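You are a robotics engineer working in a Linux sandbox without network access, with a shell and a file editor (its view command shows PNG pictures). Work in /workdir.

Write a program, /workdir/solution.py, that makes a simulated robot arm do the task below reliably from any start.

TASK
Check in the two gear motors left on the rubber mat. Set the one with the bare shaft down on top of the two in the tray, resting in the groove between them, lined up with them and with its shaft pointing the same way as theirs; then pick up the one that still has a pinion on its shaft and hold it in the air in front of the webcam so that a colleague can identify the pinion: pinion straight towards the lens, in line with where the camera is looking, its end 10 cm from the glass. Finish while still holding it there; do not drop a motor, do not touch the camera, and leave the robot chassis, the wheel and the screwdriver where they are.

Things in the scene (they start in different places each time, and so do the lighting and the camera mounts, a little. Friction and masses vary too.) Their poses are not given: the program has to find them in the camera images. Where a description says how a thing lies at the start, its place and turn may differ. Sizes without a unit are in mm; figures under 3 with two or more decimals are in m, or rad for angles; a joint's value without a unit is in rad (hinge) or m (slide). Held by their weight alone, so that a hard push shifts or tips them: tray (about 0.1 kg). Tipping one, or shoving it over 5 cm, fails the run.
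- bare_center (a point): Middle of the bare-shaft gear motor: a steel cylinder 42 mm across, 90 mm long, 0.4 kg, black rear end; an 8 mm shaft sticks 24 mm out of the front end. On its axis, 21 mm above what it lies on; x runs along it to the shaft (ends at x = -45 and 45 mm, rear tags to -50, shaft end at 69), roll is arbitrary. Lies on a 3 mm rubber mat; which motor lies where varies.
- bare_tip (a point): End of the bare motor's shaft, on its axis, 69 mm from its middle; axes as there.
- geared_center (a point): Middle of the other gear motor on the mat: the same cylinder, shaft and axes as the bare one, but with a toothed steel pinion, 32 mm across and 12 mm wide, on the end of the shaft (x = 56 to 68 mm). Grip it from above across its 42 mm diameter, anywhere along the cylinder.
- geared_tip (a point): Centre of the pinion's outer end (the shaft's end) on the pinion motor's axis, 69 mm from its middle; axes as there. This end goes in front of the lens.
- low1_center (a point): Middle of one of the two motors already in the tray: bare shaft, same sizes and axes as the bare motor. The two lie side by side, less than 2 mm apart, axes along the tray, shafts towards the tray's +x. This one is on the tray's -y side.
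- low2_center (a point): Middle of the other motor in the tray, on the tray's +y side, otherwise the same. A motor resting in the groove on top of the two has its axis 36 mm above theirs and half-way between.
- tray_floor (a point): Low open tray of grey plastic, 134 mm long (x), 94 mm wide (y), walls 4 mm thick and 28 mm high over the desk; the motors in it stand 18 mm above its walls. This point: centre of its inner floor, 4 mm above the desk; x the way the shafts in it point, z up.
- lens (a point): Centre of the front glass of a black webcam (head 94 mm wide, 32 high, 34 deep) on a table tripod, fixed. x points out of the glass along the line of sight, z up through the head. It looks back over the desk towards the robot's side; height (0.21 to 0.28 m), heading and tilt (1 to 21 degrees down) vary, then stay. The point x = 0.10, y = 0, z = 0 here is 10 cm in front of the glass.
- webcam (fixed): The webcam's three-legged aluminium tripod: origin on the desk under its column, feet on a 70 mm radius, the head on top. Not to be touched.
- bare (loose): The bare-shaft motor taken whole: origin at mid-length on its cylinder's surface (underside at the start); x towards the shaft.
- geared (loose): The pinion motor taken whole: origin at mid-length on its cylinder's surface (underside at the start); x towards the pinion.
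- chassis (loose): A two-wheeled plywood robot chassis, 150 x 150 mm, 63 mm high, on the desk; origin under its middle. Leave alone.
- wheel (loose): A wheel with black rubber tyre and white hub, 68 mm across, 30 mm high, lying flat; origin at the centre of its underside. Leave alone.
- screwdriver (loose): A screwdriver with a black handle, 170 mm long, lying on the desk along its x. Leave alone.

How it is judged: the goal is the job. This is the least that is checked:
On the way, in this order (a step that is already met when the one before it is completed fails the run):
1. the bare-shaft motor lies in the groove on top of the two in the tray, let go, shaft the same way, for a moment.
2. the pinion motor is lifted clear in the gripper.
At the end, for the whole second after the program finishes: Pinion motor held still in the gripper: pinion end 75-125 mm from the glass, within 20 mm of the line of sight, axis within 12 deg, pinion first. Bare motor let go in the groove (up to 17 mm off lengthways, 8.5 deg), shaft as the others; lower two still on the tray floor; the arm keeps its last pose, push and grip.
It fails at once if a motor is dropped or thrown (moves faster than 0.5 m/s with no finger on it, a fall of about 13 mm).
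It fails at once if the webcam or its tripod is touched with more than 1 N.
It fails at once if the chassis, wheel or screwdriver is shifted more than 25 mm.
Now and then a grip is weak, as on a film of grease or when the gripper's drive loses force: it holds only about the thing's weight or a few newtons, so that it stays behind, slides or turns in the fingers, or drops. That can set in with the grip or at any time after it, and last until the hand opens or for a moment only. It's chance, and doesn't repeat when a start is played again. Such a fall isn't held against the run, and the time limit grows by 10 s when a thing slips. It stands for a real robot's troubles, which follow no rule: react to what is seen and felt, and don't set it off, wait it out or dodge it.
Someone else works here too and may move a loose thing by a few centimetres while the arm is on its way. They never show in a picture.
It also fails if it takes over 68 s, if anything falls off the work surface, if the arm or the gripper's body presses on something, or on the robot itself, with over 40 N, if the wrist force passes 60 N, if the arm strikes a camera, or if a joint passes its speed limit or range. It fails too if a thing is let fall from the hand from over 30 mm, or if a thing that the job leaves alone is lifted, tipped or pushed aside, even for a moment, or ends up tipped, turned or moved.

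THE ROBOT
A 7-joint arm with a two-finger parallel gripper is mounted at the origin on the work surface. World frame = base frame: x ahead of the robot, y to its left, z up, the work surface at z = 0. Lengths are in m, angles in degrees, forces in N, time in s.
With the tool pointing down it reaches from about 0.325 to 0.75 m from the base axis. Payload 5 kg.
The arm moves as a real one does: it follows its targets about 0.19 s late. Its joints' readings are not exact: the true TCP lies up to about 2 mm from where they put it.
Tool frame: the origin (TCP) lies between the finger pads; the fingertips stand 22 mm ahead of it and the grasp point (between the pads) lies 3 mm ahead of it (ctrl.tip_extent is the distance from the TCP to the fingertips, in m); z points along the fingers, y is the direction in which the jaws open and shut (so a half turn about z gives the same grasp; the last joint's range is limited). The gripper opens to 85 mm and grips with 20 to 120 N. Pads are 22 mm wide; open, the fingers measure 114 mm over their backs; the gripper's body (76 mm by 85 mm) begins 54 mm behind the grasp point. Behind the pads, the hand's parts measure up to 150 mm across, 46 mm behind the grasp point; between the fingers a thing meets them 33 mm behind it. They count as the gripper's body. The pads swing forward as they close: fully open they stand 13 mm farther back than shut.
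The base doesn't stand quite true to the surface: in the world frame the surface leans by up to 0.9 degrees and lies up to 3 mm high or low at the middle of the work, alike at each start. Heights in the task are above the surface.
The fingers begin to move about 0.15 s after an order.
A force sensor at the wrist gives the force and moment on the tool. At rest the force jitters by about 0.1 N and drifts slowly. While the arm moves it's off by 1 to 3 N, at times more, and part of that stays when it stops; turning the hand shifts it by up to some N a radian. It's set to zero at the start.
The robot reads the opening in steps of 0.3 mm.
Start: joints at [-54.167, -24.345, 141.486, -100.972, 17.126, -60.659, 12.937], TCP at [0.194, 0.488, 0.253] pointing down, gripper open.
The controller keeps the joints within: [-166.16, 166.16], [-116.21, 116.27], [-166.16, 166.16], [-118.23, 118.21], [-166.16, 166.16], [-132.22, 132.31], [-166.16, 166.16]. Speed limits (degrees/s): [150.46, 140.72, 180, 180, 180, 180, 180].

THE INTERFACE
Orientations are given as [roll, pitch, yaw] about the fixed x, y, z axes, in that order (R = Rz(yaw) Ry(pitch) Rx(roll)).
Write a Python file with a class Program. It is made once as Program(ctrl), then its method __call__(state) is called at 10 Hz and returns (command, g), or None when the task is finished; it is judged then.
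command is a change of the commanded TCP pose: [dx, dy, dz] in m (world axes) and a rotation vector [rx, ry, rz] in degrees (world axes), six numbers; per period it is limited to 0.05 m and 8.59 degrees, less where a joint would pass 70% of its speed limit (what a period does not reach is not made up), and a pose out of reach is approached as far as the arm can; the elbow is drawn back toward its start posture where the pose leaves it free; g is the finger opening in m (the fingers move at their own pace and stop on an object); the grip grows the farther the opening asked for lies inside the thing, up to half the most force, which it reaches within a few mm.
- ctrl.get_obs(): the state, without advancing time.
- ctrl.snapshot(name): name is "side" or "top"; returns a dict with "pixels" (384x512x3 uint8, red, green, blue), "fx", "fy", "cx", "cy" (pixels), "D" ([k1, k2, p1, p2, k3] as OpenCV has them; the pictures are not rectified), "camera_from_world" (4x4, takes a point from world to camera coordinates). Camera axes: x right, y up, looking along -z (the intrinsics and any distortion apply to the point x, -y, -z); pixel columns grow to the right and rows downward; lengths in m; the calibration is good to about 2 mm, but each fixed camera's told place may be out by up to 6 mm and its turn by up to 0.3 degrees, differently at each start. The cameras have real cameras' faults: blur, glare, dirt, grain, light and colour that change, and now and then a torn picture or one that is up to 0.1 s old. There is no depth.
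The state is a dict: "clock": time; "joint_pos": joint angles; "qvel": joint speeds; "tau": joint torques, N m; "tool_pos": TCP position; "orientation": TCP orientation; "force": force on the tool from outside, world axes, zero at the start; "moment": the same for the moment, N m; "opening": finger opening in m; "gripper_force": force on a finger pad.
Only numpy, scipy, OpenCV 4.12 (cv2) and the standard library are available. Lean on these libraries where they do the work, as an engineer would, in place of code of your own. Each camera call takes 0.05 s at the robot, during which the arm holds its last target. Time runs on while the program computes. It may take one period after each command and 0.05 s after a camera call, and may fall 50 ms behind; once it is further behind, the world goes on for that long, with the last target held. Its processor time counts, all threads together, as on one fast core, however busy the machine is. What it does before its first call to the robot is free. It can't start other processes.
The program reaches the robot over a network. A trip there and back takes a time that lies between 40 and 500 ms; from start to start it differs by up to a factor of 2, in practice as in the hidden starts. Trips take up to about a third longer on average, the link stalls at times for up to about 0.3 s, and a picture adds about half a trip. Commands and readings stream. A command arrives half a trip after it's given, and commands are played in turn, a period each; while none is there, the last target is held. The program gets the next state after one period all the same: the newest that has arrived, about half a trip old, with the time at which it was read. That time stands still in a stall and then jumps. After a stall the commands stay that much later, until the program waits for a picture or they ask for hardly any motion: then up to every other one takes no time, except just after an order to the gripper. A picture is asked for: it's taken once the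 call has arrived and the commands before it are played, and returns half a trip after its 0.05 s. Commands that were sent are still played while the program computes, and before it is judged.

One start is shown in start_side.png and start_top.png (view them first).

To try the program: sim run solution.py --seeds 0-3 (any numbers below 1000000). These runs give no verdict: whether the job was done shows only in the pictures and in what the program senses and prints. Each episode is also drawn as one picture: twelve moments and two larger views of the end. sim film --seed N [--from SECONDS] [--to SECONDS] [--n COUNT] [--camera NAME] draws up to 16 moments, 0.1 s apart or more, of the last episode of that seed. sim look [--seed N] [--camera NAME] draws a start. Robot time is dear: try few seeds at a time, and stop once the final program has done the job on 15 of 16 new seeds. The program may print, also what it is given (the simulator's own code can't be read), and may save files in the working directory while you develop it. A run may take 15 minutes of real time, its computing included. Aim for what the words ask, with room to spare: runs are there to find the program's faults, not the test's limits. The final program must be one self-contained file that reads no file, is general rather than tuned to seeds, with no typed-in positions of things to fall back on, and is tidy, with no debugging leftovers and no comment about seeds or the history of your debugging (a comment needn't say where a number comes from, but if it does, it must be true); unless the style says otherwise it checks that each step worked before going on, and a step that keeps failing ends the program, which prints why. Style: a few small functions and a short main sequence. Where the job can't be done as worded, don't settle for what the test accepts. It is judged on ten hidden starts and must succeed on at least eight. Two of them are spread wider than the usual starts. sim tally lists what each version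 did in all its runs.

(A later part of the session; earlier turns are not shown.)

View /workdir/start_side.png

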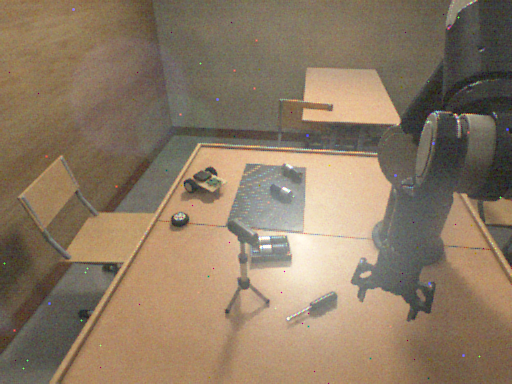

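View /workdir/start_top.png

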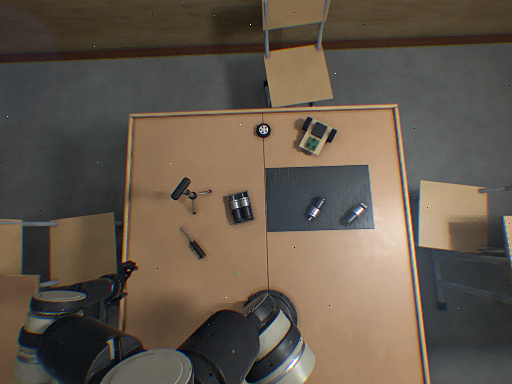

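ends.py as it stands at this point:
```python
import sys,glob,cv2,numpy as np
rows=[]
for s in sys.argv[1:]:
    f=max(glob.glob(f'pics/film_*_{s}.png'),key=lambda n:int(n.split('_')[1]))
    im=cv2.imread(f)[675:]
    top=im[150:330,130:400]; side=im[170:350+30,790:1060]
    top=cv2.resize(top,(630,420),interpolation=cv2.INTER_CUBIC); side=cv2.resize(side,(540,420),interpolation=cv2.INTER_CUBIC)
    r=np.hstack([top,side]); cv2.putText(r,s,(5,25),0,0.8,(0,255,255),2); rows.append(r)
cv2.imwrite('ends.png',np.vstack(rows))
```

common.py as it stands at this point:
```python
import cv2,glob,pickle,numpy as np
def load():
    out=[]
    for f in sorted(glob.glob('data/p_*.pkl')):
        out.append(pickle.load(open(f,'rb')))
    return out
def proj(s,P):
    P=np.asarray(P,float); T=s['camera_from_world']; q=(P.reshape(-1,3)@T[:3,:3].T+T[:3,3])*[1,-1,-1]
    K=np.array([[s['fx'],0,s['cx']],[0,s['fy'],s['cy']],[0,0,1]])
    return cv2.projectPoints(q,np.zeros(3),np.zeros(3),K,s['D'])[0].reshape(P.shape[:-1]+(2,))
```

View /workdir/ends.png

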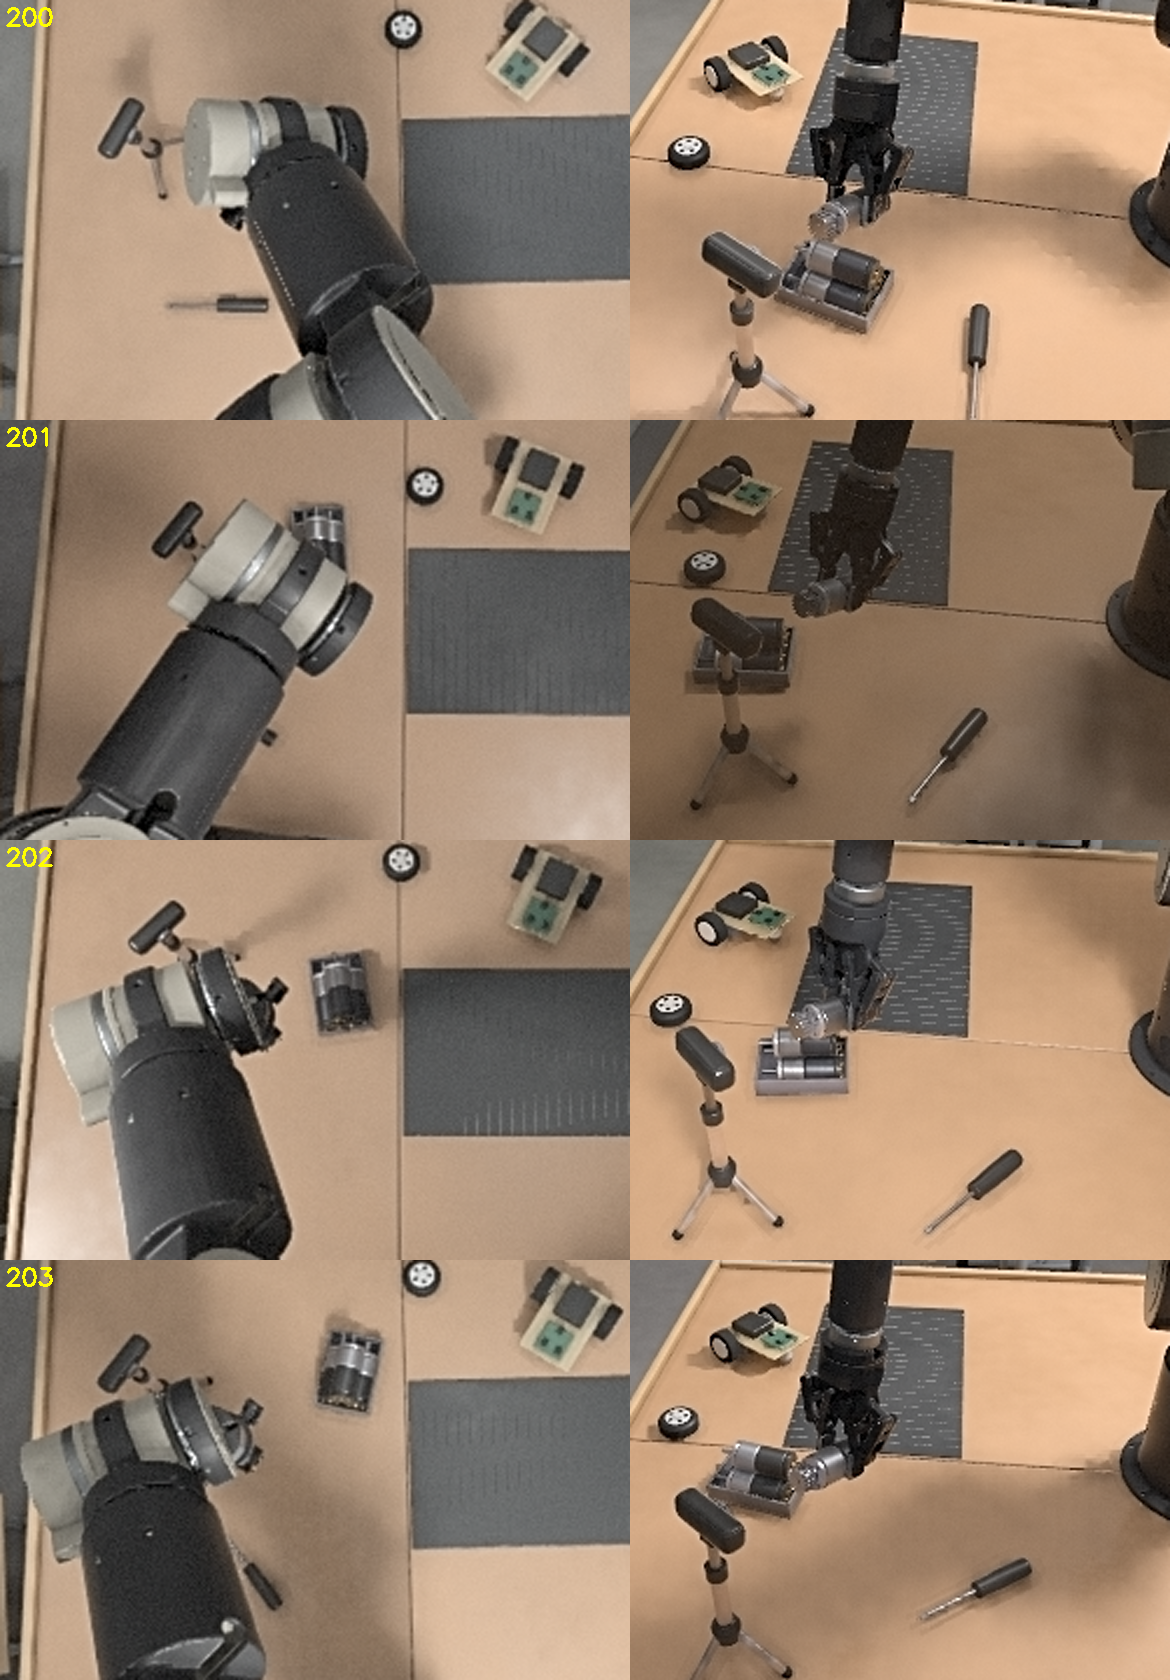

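```bash
cd /workdir; sim run solution.py --seeds 204-207; python3 ends.py 204 205 206 207
```

View /workdir/ends.png

```text
seed 204: ran (34.76 s, 2.93 s of it while the program computed)
  peaks (forces smoothed over 0.04 s; joint_speed as a share of its limit): {'wrist_N': 17.67, 'joint_speed': 0.46}
  printed:
    The bare motor is seen in the groove, +2 mm off lengthways.
    The pinion's place is corrected by 3 mm.
    Done: the bare motor is stacked and the pinion is held before the lens.
seed 205: ran (37.28 s, 2.83 s of it while the program computed)
  peaks (forces smoothed over 0.04 s; joint_speed as a share of its limit): {'wrist_N': 12.36, 'joint_speed': 0.53}; upsets: ['bare was moved 21 mm at 5.0 s']
  printed:
    The bare motor is seen in the groove, -3 mm off lengthways.
    The pinion's place is corrected by 2 mm.
    Done: the bare motor is stacked and the pinion is held before the lens.
seed 206: ran (37.91 s, 3.27 s of it while the program computed)
  peaks (forces smoothed over 0.04 s; joint_speed as a share of its limit): {'wrist_N': 20.44, 'joint_speed': 0.33}; upsets: ['bare was moved 22 mm at 5.5 s']
  printed:
    The bare motor is seen in the groove, +0 mm off lengthways.
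    The pinion's place is corrected by 4 mm.
    Done: the bare motor is stacked and the pinion is held before the lens.
seed 207: ran (38.96 s, 2.8 s of it while the program computed)
  peaks (forces smoothed over 0.04 s; joint_speed as a share of its limit): {'wrist_N': 18.31, 'joint_speed': 0.58}; upsets: ['bare was moved 16 mm at 4.4 s']
  printed:
    The bare motor is seen in the groove, -2 mm off lengthways.
    The pinion's place is corrected by 2 mm.
    Done: the bare motor is stacked and the pinion is held before the lens.
seed 204 drawn, picture: /workdir/pics/film_73_204.png
seed 205 drawn, picture: /workdir/pics/film_73_205.png
seed 206 drawn, picture: /workdir/pics/film_73_206.png
seed 207 drawn, picture: /workdir/pics/film_73_207.png
4 run
```

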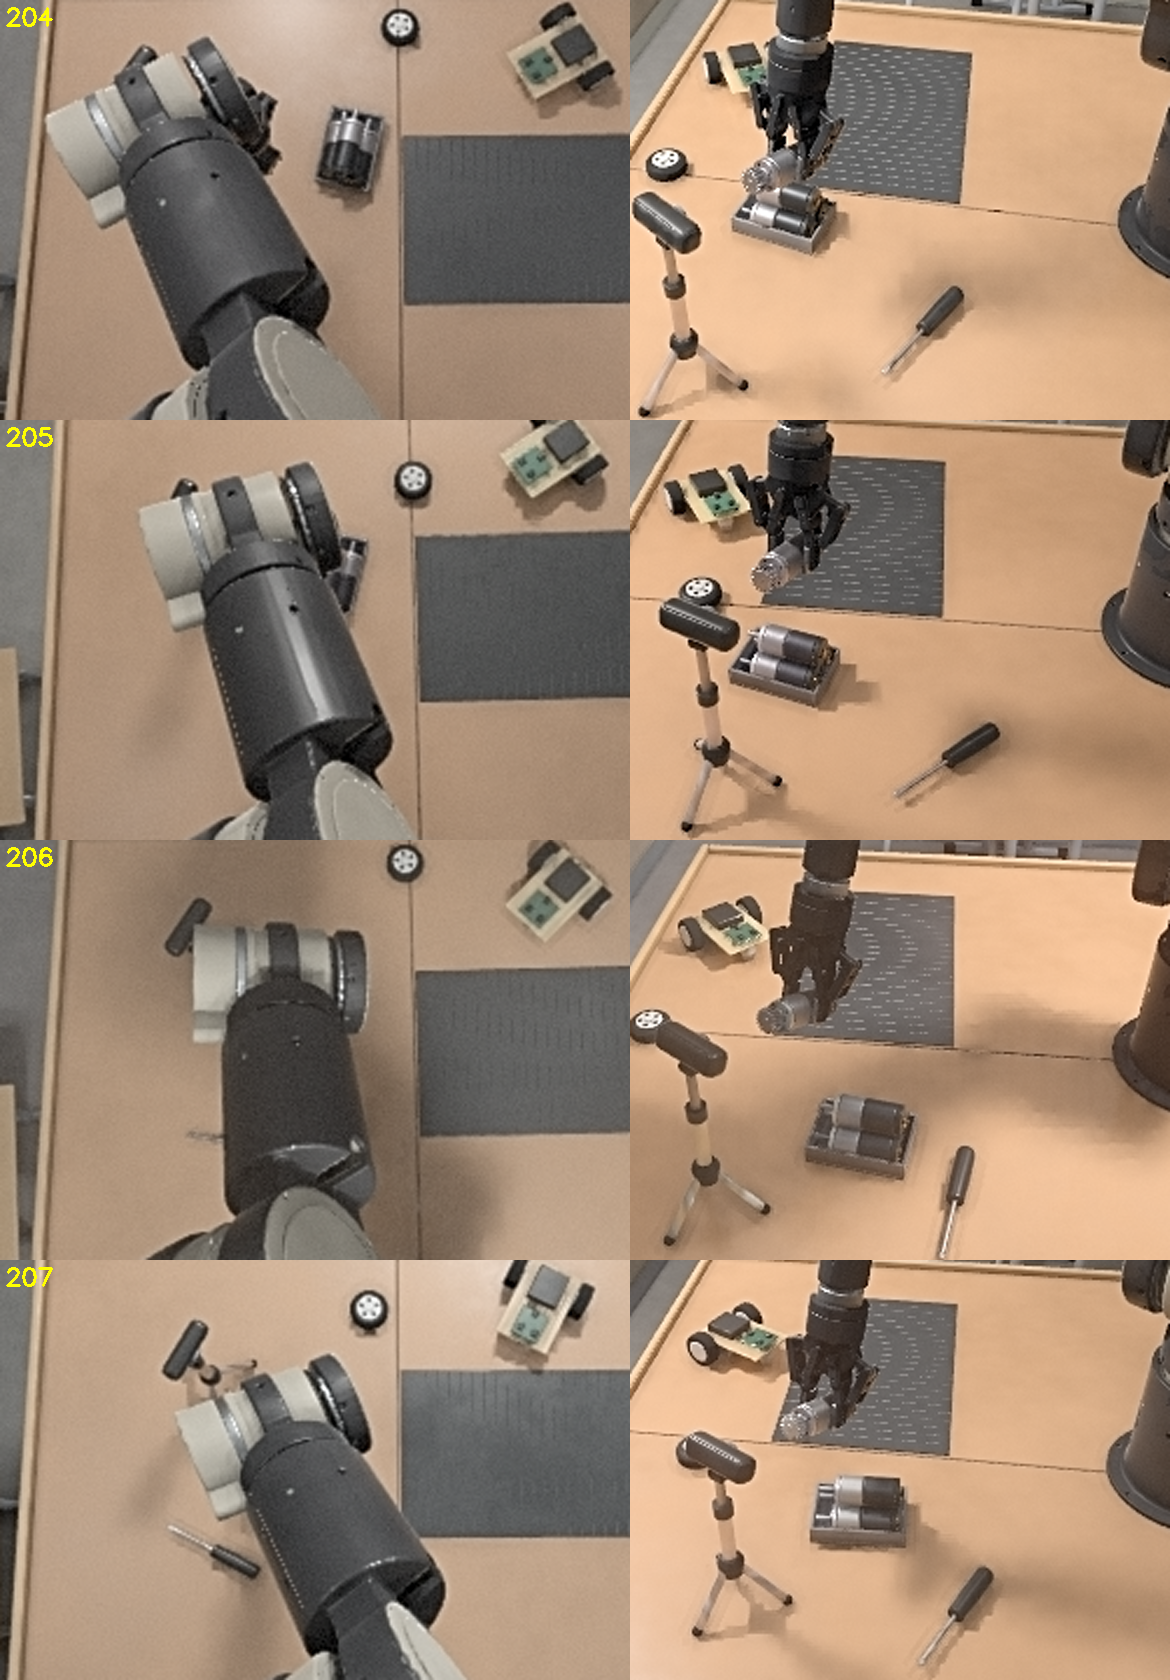

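```bash
cd /workdir; sim run solution.py --seeds 208-211; python3 ends.py 208 209 210 211
```

View /workdir/ends.png

```text
seed 208: ran (37.72 s, 3.37 s of it while the program computed)
  peaks (forces smoothed over 0.04 s; joint_speed as a share of its limit): {'wrist_N': 9.11, 'joint_speed': 0.59}
  printed:
    The bare motor is seen in the groove, -2 mm off lengthways.
    The pinion's place is corrected by 3 mm.
    Done: the bare motor is stacked and the pinion is held before the lens.
seed 209: ran (38.86 s, 3.1 s of it while the program computed)
  peaks (forces smoothed over 0.04 s; joint_speed as a share of its limit): {'wrist_N': 15.79, 'joint_speed': 0.54}
  printed:
    The bare motor is seen in the groove, -4 mm off lengthways.
    The pinion's place is corrected by 10 mm.
    Done: the bare motor is stacked and the pinion is held before the lens.
seed 210: ran (38.0 s, 3.27 s of it while the program computed)
  peaks (forces smoothed over 0.04 s; joint_speed as a share of its limit): {'wrist_N': 13.68, 'joint_speed': 0.47}; upsets: ['bare was moved 23 mm at 5.7 s']
  printed:
    The bare motor is seen in the groove, -1 mm off lengthways.
    The pinion's place is corrected by 4 mm.
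    Done: the bare motor is stacked and the pinion is held before the lens.
seed 211: ran (37.26 s, 3.33 s of it while the program computed)
  peaks (forces smoothed over 0.04 s; joint_speed as a share of its limit): {'wrist_N': 14.88, 'joint_speed': 0.47}; upsets: ['bare was moved 22 mm at 5.1 s']
  printed:
    The bare motor is seen in the groove, -2 mm off lengthways.
    The pinion's place is corrected by 9 mm.
    Done: the bare motor is stacked and the pinion is held before the lens.
seed 208 drawn, picture: /workdir/pics/film_77_208.png
seed 209 drawn, picture: /workdir/pics/film_77_209.png
seed 210 drawn, picture: /workdir/pics/film_77_210.png
seed 211 drawn, picture: /workdir/pics/film_77_211.png
4 run
```

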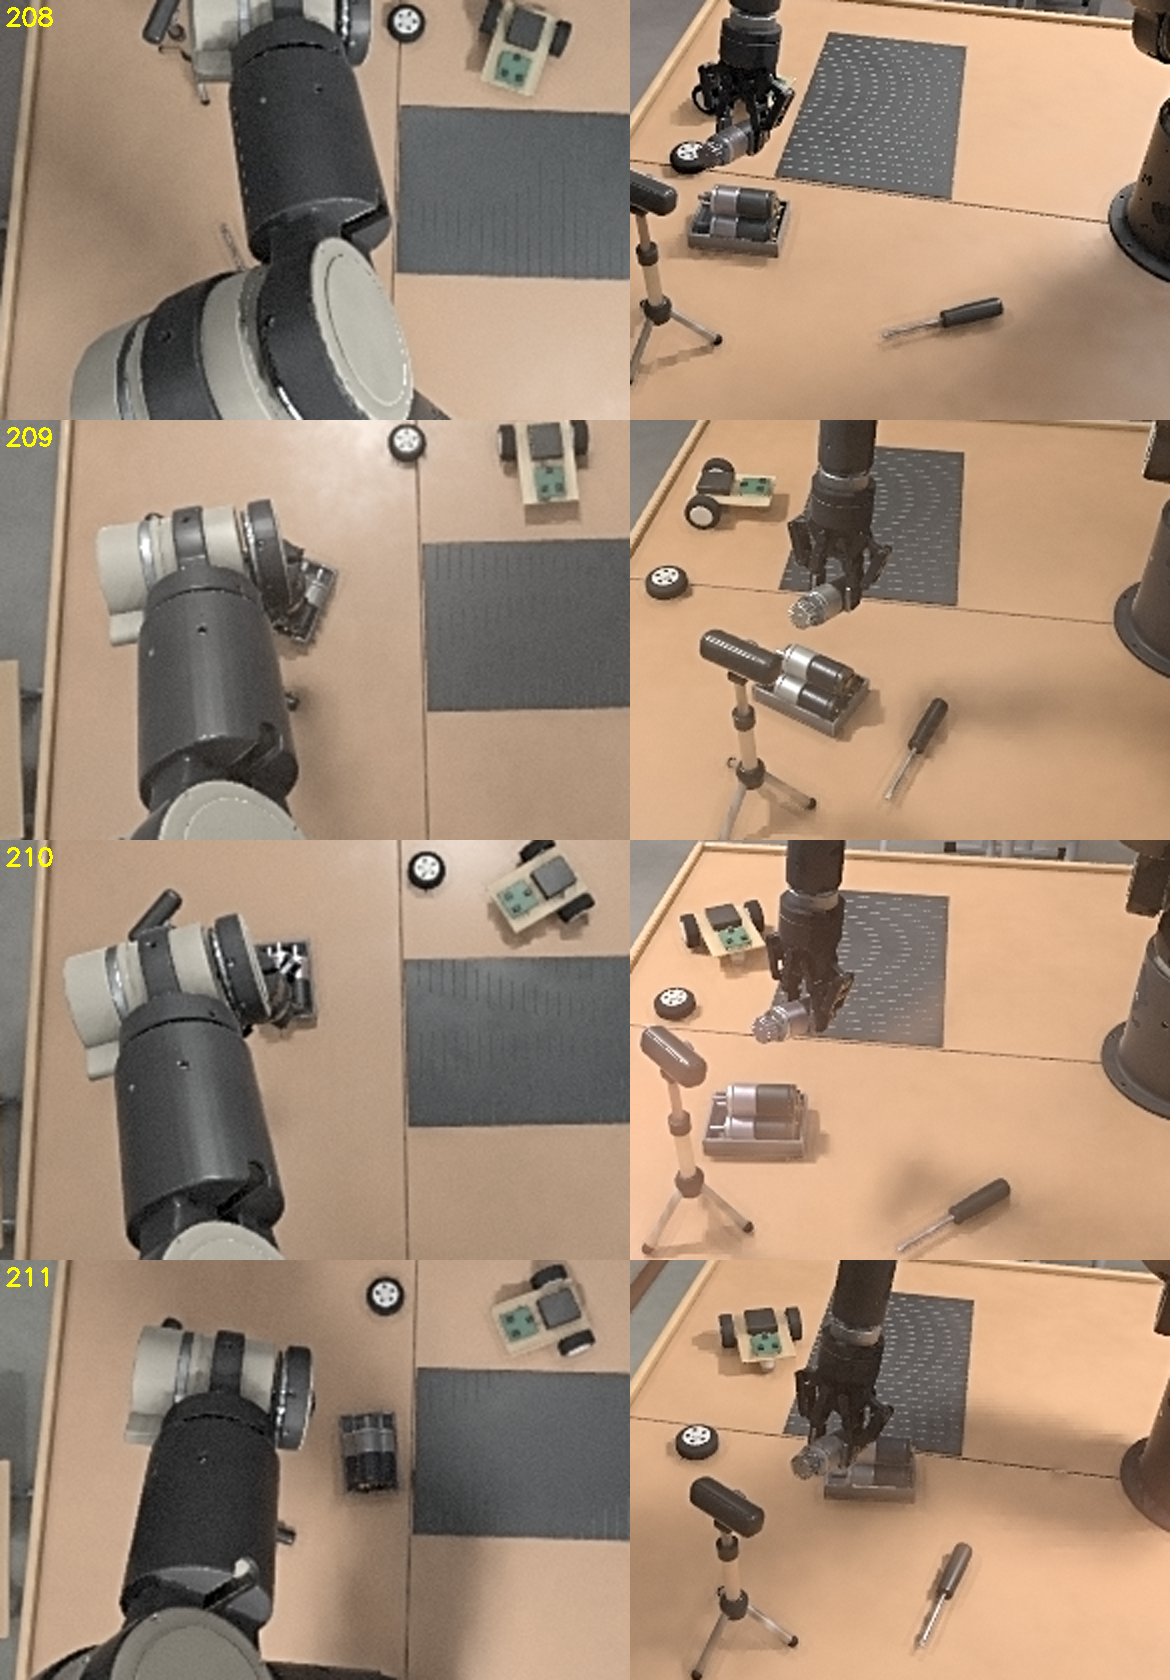

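```bash
cd /workdir; sim run solution.py --seeds 212-215; python3 ends.py 212 213 214 215
```

View /workdir/ends.png

```text
seed 212: ran (38.92 s, 3.66 s of it while the program computed)
  peaks (forces smoothed over 0.04 s; joint_speed as a share of its limit): {'wrist_N': 14.97, 'joint_speed': 0.55}
  printed:
    The bare motor is seen in the groove, -1 mm off lengthways.
    The pinion's place is corrected by 2 mm.
    Done: the bare motor is stacked and the pinion is held before the lens.
seed 213: ran (32.97 s, 2.86 s of it while the program computed)
  peaks (forces smoothed over 0.04 s; joint_speed as a share of its limit): {'wrist_N': 30.5, 'joint_speed': 0.44}
  printed:
    The bare motor is seen in the groove, -3 mm off lengthways.
    The pinion's place is corrected by 6 mm.
    Done: the bare motor is stacked and the pinion is held before the lens.
seed 214: ran (13.89 s, 7.08 s of it while the program computed)
  peaks (forces smoothed over 0.04 s; joint_speed as a share of its limit): {'wrist_N': 0.03, 'joint_speed': 0.0}
  printed:
    0.0 s: a motor was not found
    0.0 s: a motor was not found
    0.0 s: a motor was not found
    0.0 s: a motor was not found
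    0.0 s: a motor was not found
    0.0 s: a motor was not found
    Stopped: the job went wrong 6 times, for the reasons above.
seed 215: ran (37.0 s, 2.96 s of it while the program computed)
  peaks (forces smoothed over 0.04 s; joint_speed as a share of its limit): {'wrist_N': 18.75, 'joint_speed': 0.52}; upsets: ['bare was moved 25 mm at 4.7 s']
  printed:
    The bare motor is seen in the groove, +2 mm off lengthways.
    The pinion's place is corrected by 3 mm.
    Done: the bare motor is stacked and the pinion is held before the lens.
seed 212 drawn, picture: /workdir/pics/film_81_212.png
seed 213 drawn, picture: /workdir/pics/film_81_213.png
seed 215 drawn, picture: /workdir/pics/film_81_215.png
4 run
Traceback (most recent call last):
  File "/workdir/ends.py", line 4, in <module>
    f=max(glob.glob(f'pics/film_*_{s}.png'),key=lambda n:int(n.split('_')[1]))
ValueError: max() iterable argument is empty
```

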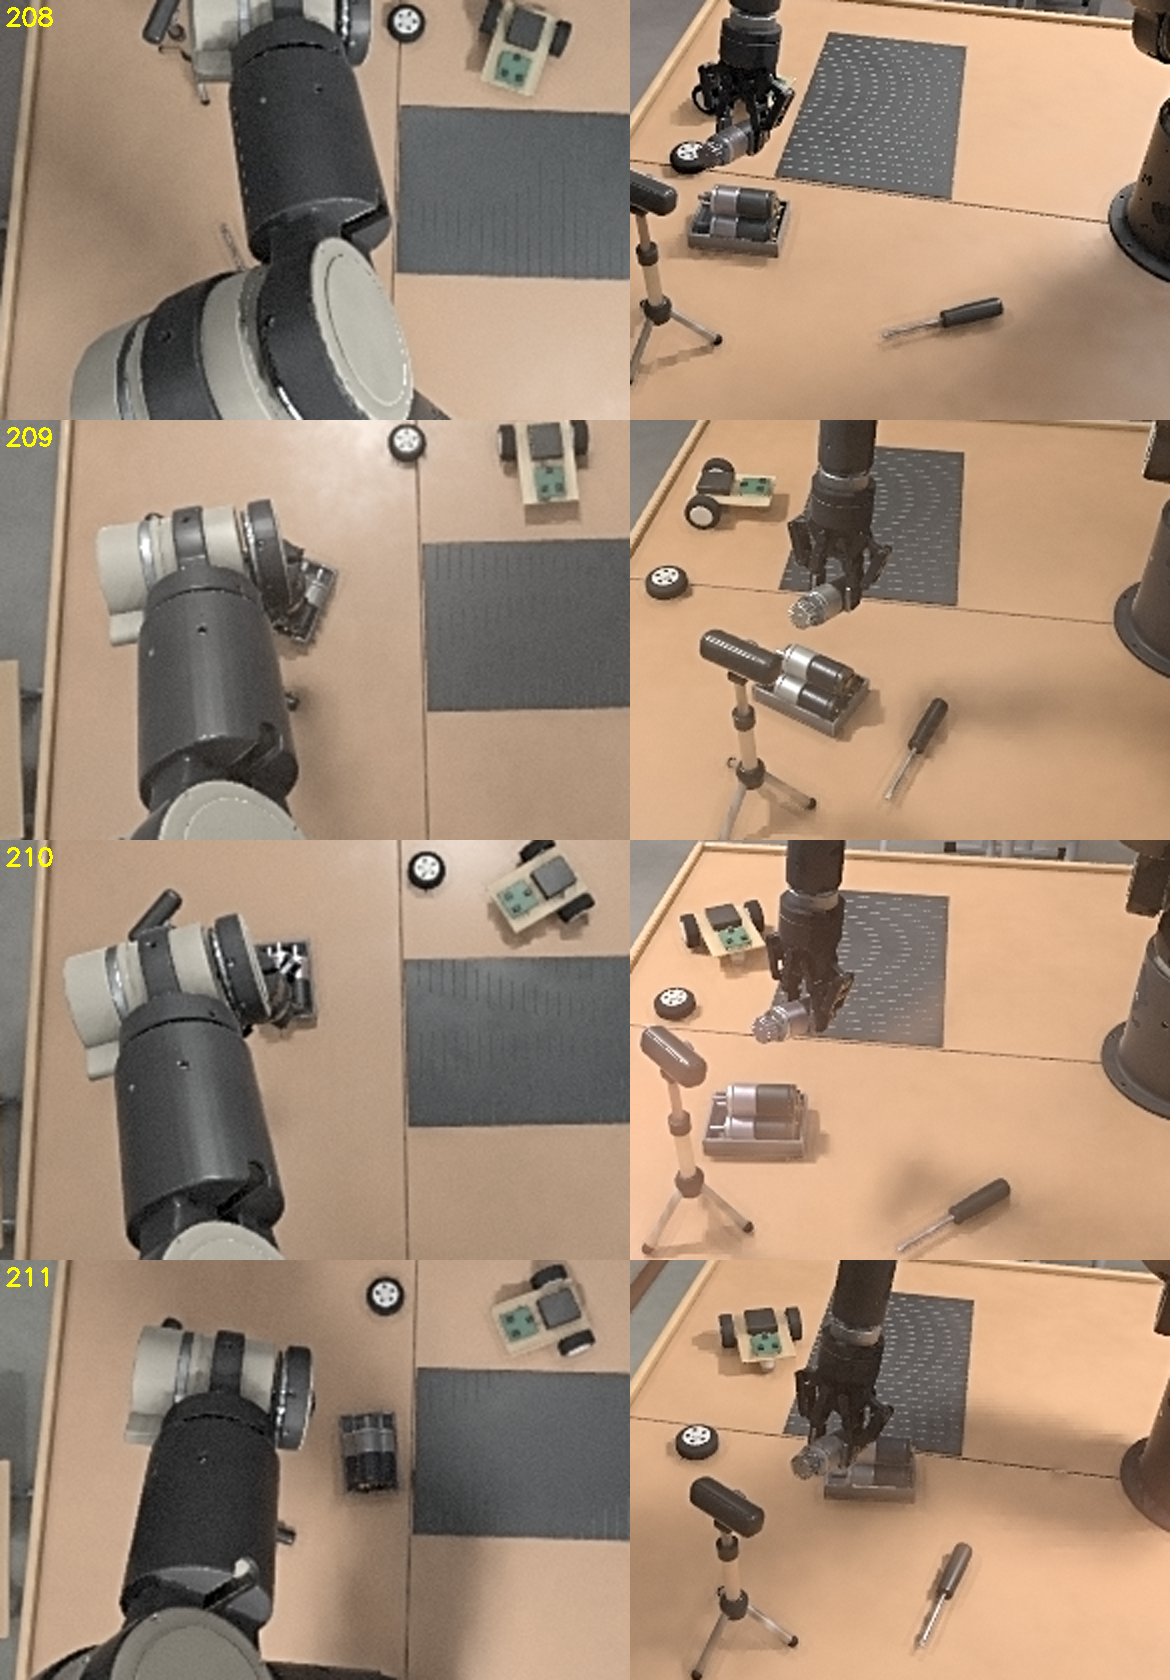

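```bash
cd /workdir; python3 ends.py 212 213 215; sim look --seed 214 --camera top
```

View /workdir/ends.png

```text
picture: /workdir/pics/look_3.png
```

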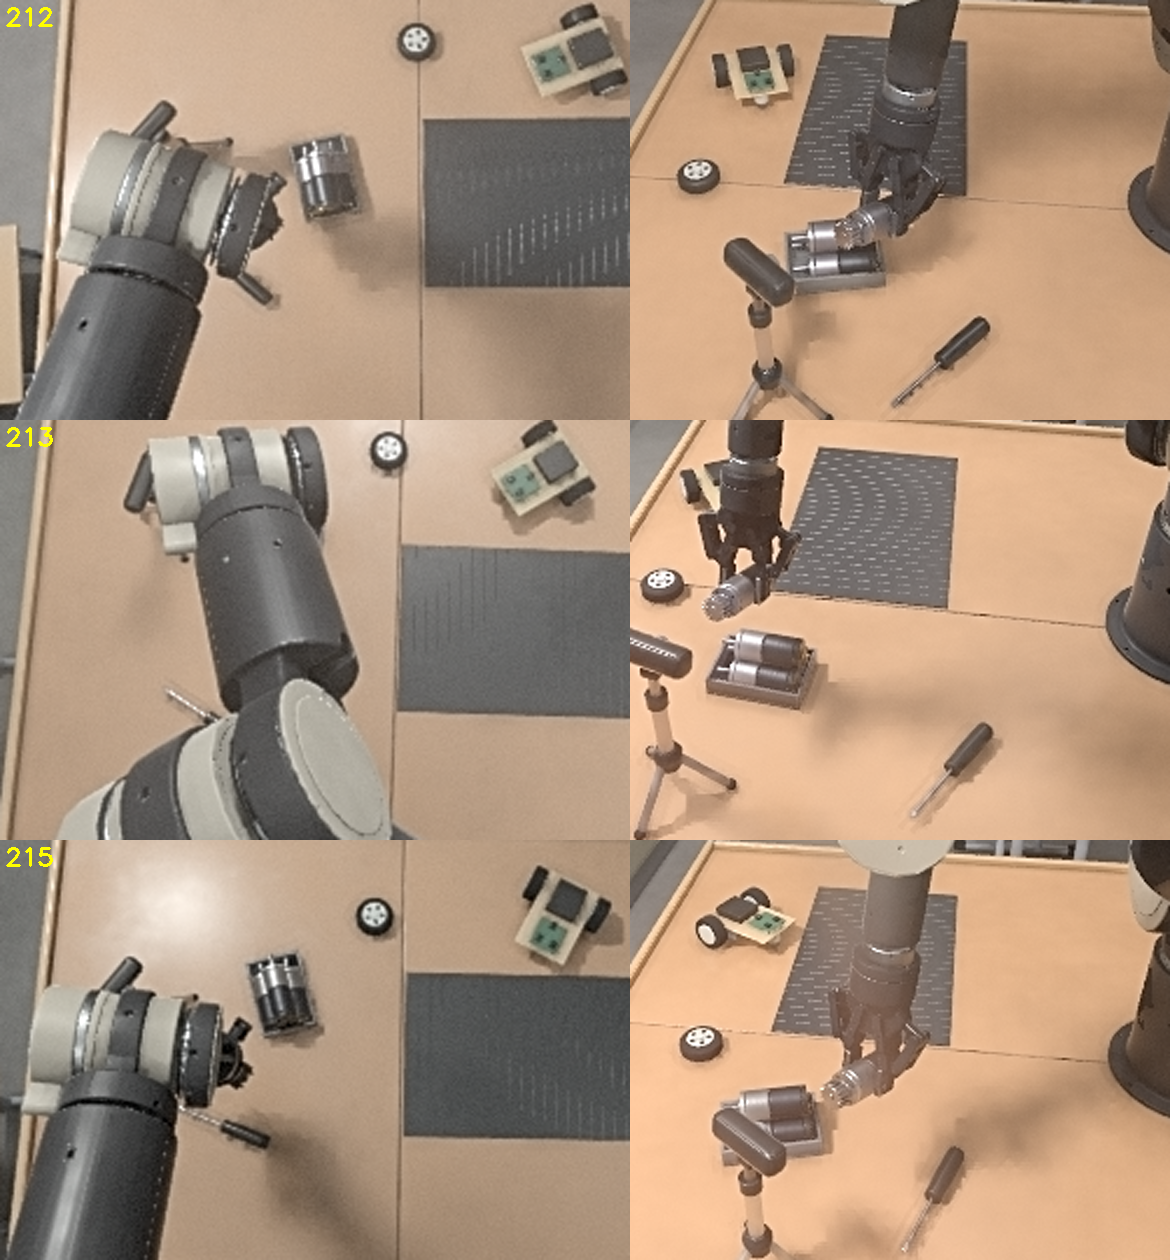

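View /workdir/pics/look_3.png

```bash
cd /workdir; cat t11.py; ls; sim tally | tail -30
```

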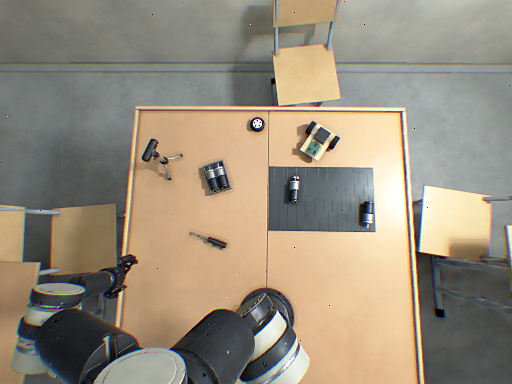

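```text
from dev import *
import dev
from common import load
from multiprocessing import Pool
D=load();st=pickle.load(open('data/m4.pkl','rb'))[0][0]
def job(k):
    class C:
        def snapshot(s,n): s.i+=1; return D[k][n][s.i%3]
    out=[]
    dev.LOG=lambda *a:out.extend(np.round(x,2) for x in (a[-1:] if a[0] in('tray','cand') else a[1:2]+a[-1:]))
    c=C();c.i=0;P=dev._Program(c);P.arm=Arm(st);t=time.process_time();P.survey();t1=time.process_time()-t
    P.arm.best_grip(P.motors['bare'],.009,P.obstacles('bare'),P.groove().shifted(.07*Z),STACK_ROLLS);t2=time.process_time()-t;P.motors['bare']=P.groove()
    goal=P.lens.times(Pose((SHOW_DISTANCE+TIP)*X,turn(Z,np.pi)));P.arm.best_grip(P.motors['geared'],.014,P.obstacles('geared'),goal,SHOW_ROLLS)
    print(k,*out,np.r_[t1,t2-t1,time.process_time()-t-t2])
Pool(4).map(job,range(len(D)))
R8.pkl
R9.pkl
a.png
b.png
b.txt
build.sh
cam.py
camfit.pkl
camfit_film.pkl
camfit_real.pkl
common.py
data
det.pkl
dev.py
ends.png
ends.py
f_side.png
f_top.png
film
final.sh
h_side.png
h_top.png
injA.py
injA.txt
injB.py
kin.py
kin2.py
lab.pkl
m_side0.png
m_side1.png
m_side2.png
m_side3.png
m_top0.png
m_top1.png
m_top2.png
m_top3.png
mont.py
ov.py
ov2.py
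part_arm.py
part_dev.py
part_find.py
part_job.py
part_vision.py
pics
pk.py
probe.py
probe2.py
probe3.py
probe4.py
pv.bak
runs
seedmap.pkl
solution.py
start_side.png
start_top.png
t1.py
t10.py
t11.py
t12.py
t13.py
t14.py
t15.py
t2.py
t3.py
t4.py
t5.py
t6.py
t7.py
t8.py
t9.py
tch.py
tr.py
z_side.png
z_top.png
versions 1-4: 19 runs
version 5, probe4.py: 1 runs, on seeds 0; peak wrist force 4 N, highest fall 0 mm, largest shift of a thing to be left alone 0 mm
version 6, probe.py: 16 runs, on seeds 17-32; peak wrist force 0 N, highest fall 0 mm, largest shift of a thing to be left alone 0 mm
version 7, dev.py: 4 runs, on seeds 0-3; peak wrist force 50 N, highest fall 5 mm, largest shift of a thing to be left alone 0 mm
version 8, dev.py: 2 runs, on seeds 1-2; peak wrist force 20 N, highest fall 0 mm, largest shift of a thing to be left alone 0 mm
version 9, dev.py: 4 runs, on seeds 3-6; peak wrist force 35 N, highest fall 0 mm, largest shift of a thing to be left alone 0 mm
version 10, dev.py: 4 runs, on seeds 40-43; peak wrist force 41 N, highest fall 0 mm, largest shift of a thing to be left alone 0 mm
version 11, injB.py: 1 runs, on seeds 10; peak wrist force 61 N, highest fall 0 mm, largest shift of a thing to be left alone 0 mm
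version 12, injA.py: 1 runs, on seeds 14; peak wrist force 54 N, highest fall 0 mm, largest shift of a thing to be left alone 0 mm
version 13, injB.py: 1 runs, on seeds 12; peak wrist force 30 N, highest fall 0 mm, largest shift of a thing to be left alone 0 mm
version 14, dev.py: 8 runs, on seeds 50-57; peak wrist force 28 N, highest fall 1 mm, largest shift of a thing to be left alone 0 mm
version 15, dev.py: 4 runs, on seeds 55,100-102; peak wrist force 32 N, highest fall 0 mm, largest shift of a thing to be left alone 0 mm
version 16, solution.py as it stands: 16 runs, on seeds 200-215; peak wrist force 30 N, highest fall 0 mm, largest shift of a thing to be left alone 0 mm
```

```bash
cd /workdir; cp solution.py tested_v16.py; export OMP_NUM_THREADS=1 OPENBLAS_NUM_THREADS=1; cat > t20.py <<'E'
from dev import *
from common import load
D=load()
im=cv2.imread('pics/look_3.png')[...,::-1]; print(im.shape)
shot=dict(D[0]['top'][0]); shot['pixels']=im
top=View([shot])
for s in search(top, motor_look("geared", ON_MAT), MAT+RADIUS+.004, DESK_AREA, 12):
    p=on_desk(*s[1:],.024); print(np.round(s,3), top.project(p.p), round(mat_share(top,p),2))
cv2.imwrite('a.png',cv2.resize(im[150:250,250:400,::-1],None,fx=7,fy=7,interpolation=cv2.INTER_CUBIC))
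E
python3 t20.py
```

View /workdir/a.png

```text
(384, 512, 3)
[ 0.76  0.53 -0.14  6.15] [294.77 191.09] 1.0
[0.67 0.59 0.22 0.26] [213.38 178.7 ] 0.62
[ 0.59  0.77 -0.22  2.62] [308.89 138.68] 0.5
[ 0.59  0.58 -0.14  3.14] [295.12 178.8 ] 1.0
[ 0.57  0.43 -0.46  3.01] [368.85 211.91] 0.48
[ 0.5   0.74 -0.29  2.49] [325.67 144.17] 0.5
[ 0.48  0.65 -0.19  1.44] [305.02 163.94] 0.52
[ 0.48  0.64 -0.05  0.  ] [273.43 167.13] 0.32
[ 0.48  0.69 -0.23  4.06] [312.49 156.15] 0.32
[0.47 0.54 0.2  3.53] [217.76 189.99] 0.45
[ 0.46  0.71 -0.18  5.63] [300.88 151.32] 0.18
[ 0.46  0.36 -0.04  3.01] [272.55 228.63] 0.35
```

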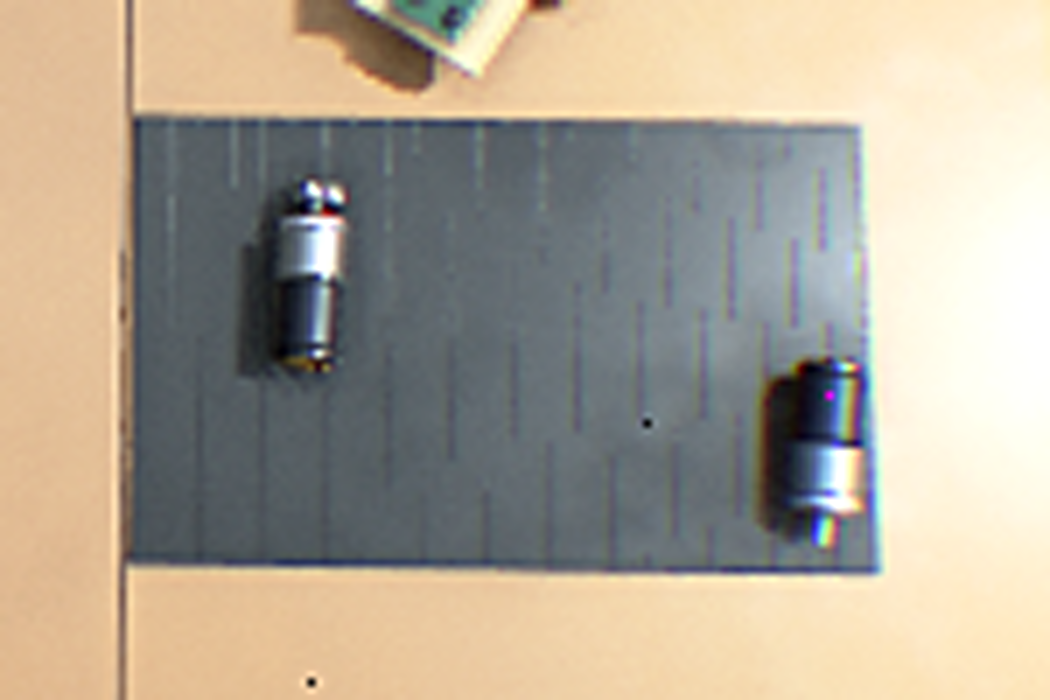

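```bash
cd /workdir; export OMP_NUM_THREADS=1 OPENBLAS_NUM_THREADS=1; cat > t21.py <<'E'
from dev import *
import dev, copy
from common import load
from multiprocessing import Pool
dev.LOG=lambda *a:None
def mat_pixels(top):
    red, _, blue = np.moveaxis(blur(top.rgb, 1), -1, 0)
    desk = np.median(top.sample(top.rgb, desk_grid(0.03)), axis=0)
    return (red - blue < 0.4 * (desk[0] - desk[2])) & (red < 0.85 * desk[0])
def without_desk(top):
    _, labels = cv2.connectedComponents(cv2.morphologyEx(np.uint8(mat_pixels(top)), cv2.MORPH_OPEN, np.ones((7, 7))))
    mat = np.bincount(top.sample(labels, desk_grid(0.01)))[1:].argmax() + 1
    inside = np.zeros(top.grey.shape, np.float32)
    cv2.fillConvexPoly(inside, cv2.convexHull(cv2.findNonZero(np.uint8(labels == mat))), 1)
    inside = cv2.erode(inside, np.ones((3, 3)))
    p = copy.copy(top)
    p.grey = np.where(inside, top.grey, np.median(top.grey[inside > 0]))
    return p
D=load()
def job(k):
    if k<0:
        shot=dict(D[0]['top'][0]); shot['pixels']=cv2.imread('pics/look_3.png')[...,::-1]; top=View([shot])
    else: top=View(D[k]['top'][:3])
    p=without_desk(top)
    if k<0: cv2.imwrite('a.png',cv2.resize(p.grey[150:250,250:400],None,fx=7,fy=7,interpolation=cv2.INTER_CUBIC))
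    ok=lambda q:0.37<np.hypot(*q.p[:2])<.78 and q.p[1]<0.03
    f=lambda L:[(round(float(m.score),2),round(float(m.pinion),2),*np.round(m.pose.p[:2]*1e3).astype(int).tolist(),round(np.degrees(heading_of(m.pose)))) for m in sorted(L,key=lambda m:m.pose.p[1])]
    return k,f(find_motors(top,True,ok)),f(find_motors(p,True,lambda q:0.37<np.hypot(*q.p[:2])<.78))
for k,a,b in Pool(4).map(job,range(-1,len(D))): print(k,a,'\n   ',b)
E
python3 t21.py
```

View /workdir/a.png

```text
-1 [(0.57, -0.04, 429, -460, 173), (0.76, 0.08, 531, -140, -7)] 
    [(0.62, -0.0, 429, -464, 173), (0.76, 0.08, 531, -140, -7)]
0 [(0.84, 0.07, 434, -353, 120), (0.84, -0.06, 490, -83, -165)] 
    [(0.84, 0.07, 434, -353, 120), (0.84, -0.06, 490, -83, -165)]
1 [(0.87, -0.07, 420, -269, 82), (0.88, 0.1, 544, -211, 52)] 
    [(0.87, -0.07, 420, -269, 82), (0.88, 0.1, 544, -211, 52)]
2 [(0.86, -0.07, 500, -319, -98), (0.82, 0.08, 561, -143, -128)] 
    [(0.86, -0.07, 500, -319, -98), (0.82, 0.08, 561, -143, -128)]
3 [(0.85, 0.09, 480, -341, -128), (0.8, -0.06, 545, -241, 135)] 
    [(0.85, 0.09, 480, -341, -128), (0.8, -0.06, 545, -241, 135)]
4 [(0.86, 0.08, 447, -336, -143), (0.78, -0.04, 577, -235, 150)] 
    [(0.86, 0.08, 447, -336, -143), (0.78, -0.04, 577, -235, 150)]
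5 [(0.85, -0.06, 412, -285, 98), (0.84, 0.07, 447, -120, 0)] 
    [(0.85, -0.07, 412, -285, 98), (0.84, 0.07, 447, -120, 0)]
6 [(0.83, -0.07, 552, -355, -82), (0.86, 0.08, 496, -179, -90)] 
    [(0.83, -0.07, 552, -355, -82), (0.86, 0.08, 496, -179, -90)]
7 [(0.78, 0.11, 423, -360, 0), (0.86, -0.1, 428, -161, 82)] 
    [(0.77, 0.11, 423, -360, 0), (0.86, -0.1, 428, -161, 82)]
8 [(0.75, 0.06, 572, -397, 82), (0.84, -0.06, 543, -68, -7)] 
    [(0.75, 0.06, 572, -397, 82), (0.84, -0.06, 543, -68, -7)]
9 [(0.84, -0.06, 419, -409, 45), (0.83, 0.07, 516, -87, 128)] 
    [(0.85, -0.07, 419, -409, 45), (0.83, 0.07, 516, -87, 128)]
10 [(0.78, 0.09, 573, -311, -60), (0.87, -0.08, 555, -182, -158)] 
    [(0.79, 0.09, 573, -311, -60), (0.87, -0.08, 555, -182, -158)]
11 [(0.85, 0.03, 525, -219, 150), (0.82, -0.07, 474, -103, -15)] 
    [(0.85, 0.03, 525, -219, 150), (0.82, -0.07, 474, -103, -15)]
12 [(0.75, -0.04, 569, -235, 150), (0.8, 0.09, 440, -157, 82)] 
    [(0.75, -0.04, 569, -235, 150), (0.8, 0.09, 440, -157, 82)]
13 [(0.88, -0.09, 520, -305, 90), (0.58, 0.05, 729, -245, 135), (0.87, 0.13, 435, -134, -75)] 
    [(0.88, -0.09, 520, -305, 90), (0.87, 0.13, 435, -134, -75)]
14 [(0.83, 0.08, 545, -403, 150), (0.81, -0.08, 561, -76, -173)] 
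    [(0.83, 0.08, 545, -403, 150), (0.81, -0.08, 561, -76, -173)]
15 [(0.71, 0.08, 487, -338, -75), (0.79, -0.1, 513, -159, 150)] 
    [(0.71, 0.08, 487, -338, -75), (0.79, -0.1, 513, -159, 150)]
16 [(0.77, -0.05, 466, -339, -52), (0.76, 0.08, 501, -216, 180)] 
    [(0.77, -0.05, 466, -339, -52), (0.76, 0.08, 501, -216, 180)]
17 [(0.87, 0.1, 482, -397, 165), (0.83, -0.06, 573, -179, -135)] 
    [(0.87, 0.1, 482, -397, 165), (0.83, -0.06, 573, -179, -135)]
18 [(0.81, -0.05, 473, -332, -173), (0.83, 0.1, 428, -83, -98)] 
    [(0.81, -0.05, 473, -332, -173), (0.83, 0.1, 428, -83, -98)]
19 [(0.73, 0.01, 495, -343, -45), (0.79, -0.06, 531, -140, 7)] 
    [(0.73, 0.01, 495, -343, -45), (0.79, -0.06, 531, -140, 7)]
20 [(0.55, 0.04, 712, -287, 128), (0.85, 0.05, 462, -261, 15), (0.78, -0.04, 447, -57, -30)] 
    [(0.85, 0.05, 462, -261, 15), (0.78, -0.04, 447, -57, -30)]
21 [(0.79, 0.03, 436, -367, -82), (0.88, -0.06, 502, -121, 15)] 
    [(0.79, 0.03, 436, -367, -82), (0.88, -0.06, 502, -121, 15)]
22 [(0.8, -0.07, 447, -390, 150), (0.8, 0.1, 472, -151, -98)] 
    [(0.8, -0.07, 447, -390, 150), (0.8, 0.1, 472, -151, -98)]
23 [(0.83, -0.07, 442, -265, -67), (0.84, 0.11, 501, -54, 22)] 
    [(0.83, -0.07, 442, -265, -67), (0.84, 0.1, 501, -54, 22)]
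24 [(0.77, -0.05, 496, -411, 128), (0.58, 0.03, 719, -286, 158), (0.82, 0.08, 585, -91, 150)] 
    [(0.79, -0.06, 496, -411, 128), (0.84, 0.08, 585, -91, 150)]
25 [(0.85, 0.09, 527, -279, 30), (0.85, -0.08, 589, -78, -105)] 
    [(0.85, 0.09, 527, -279, 30), (0.86, -0.08, 589, -78, -105)]
26 [(0.74, -0.04, 488, -321, 90), (0.6, 0.06, 741, -208, 180), (0.79, 0.08, 509, -52, 180)] 
    [(0.74, -0.04, 488, -321, 90), (0.6, 0.0, 652, -259, -98), (0.79, 0.08, 509, -52, 180)]
27 [(0.84, -0.06, 510, -329, 15), (0.57, 0.06, 714, -209, 120), (0.85, 0.12, 551, -72, 0)] 
    [(0.84, -0.06, 510, -329, 15), (0.85, 0.12, 551, -72, 0)]
28 [(0.75, 0.09, 539, -364, 0), (0.73, -0.01, 485, -197, 60)] 
    [(0.74, 0.09, 539, -364, 0), (0.73, -0.01, 485, -197, 60)]
29 [(0.71, -0.04, 554, -235, -7), (0.82, 0.12, 455, -157, 45)] 
    [(0.71, -0.04, 554, -235, -7), (0.82, 0.12, 455, -157, 45)]
30 [(0.86, 0.1, 472, -327, -98), (0.8, -0.07, 552, -93, 105)] 
    [(0.86, 0.1, 472, -327, -98), (0.8, -0.07, 552, -93, 105)]
31 [(0.86, 0.1, 440, -373, 82), (0.87, -0.05, 448, -173, -128)] 
    [(0.86, 0.1, 440, -373, 82), (0.87, -0.06, 448, -173, -128)]
32 [(0.58, 0.04, 710, -325, 120), (0.84, 0.07, 467, -240, -7), (0.78, -0.05, 519, -164, 7)] 
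    [(0.84, 0.07, 467, -240, -7), (0.78, -0.05, 519, -164, 7)]
[ WARN:0@0.395] global loadsave.cpp:1063 imwrite_ Unsupported depth image for selected encoder is fallbacked to CV_8U.
```

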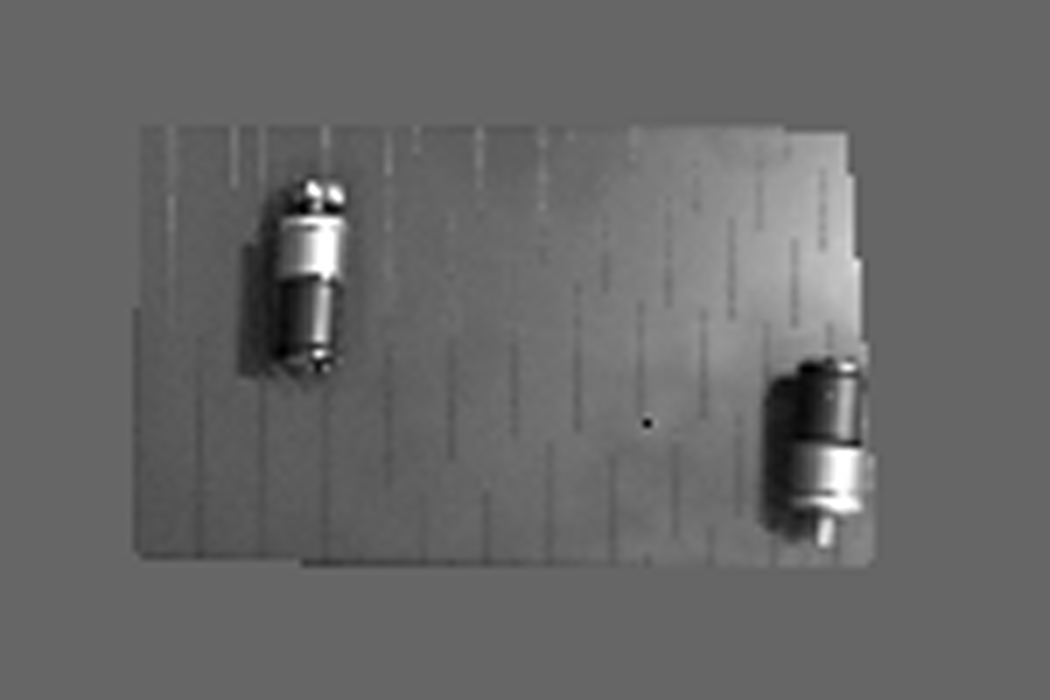

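```bash
cd /workdir; cmp solution.py tested_v16.py && rm tested_v16.py; python3 -m pyflakes solution.py; grep -nE "open\(|pickle|LOG|DBG|seed" solution.py; wc -l solution.py; sim tally | tail -1
```

```text
955 solution.py
version 16, solution.py as it stands: 16 runs, on seeds 200-215; peak wrist force 30 N, highest fall 0 mm, largest shift of a thing to be left alone 0 mm
```

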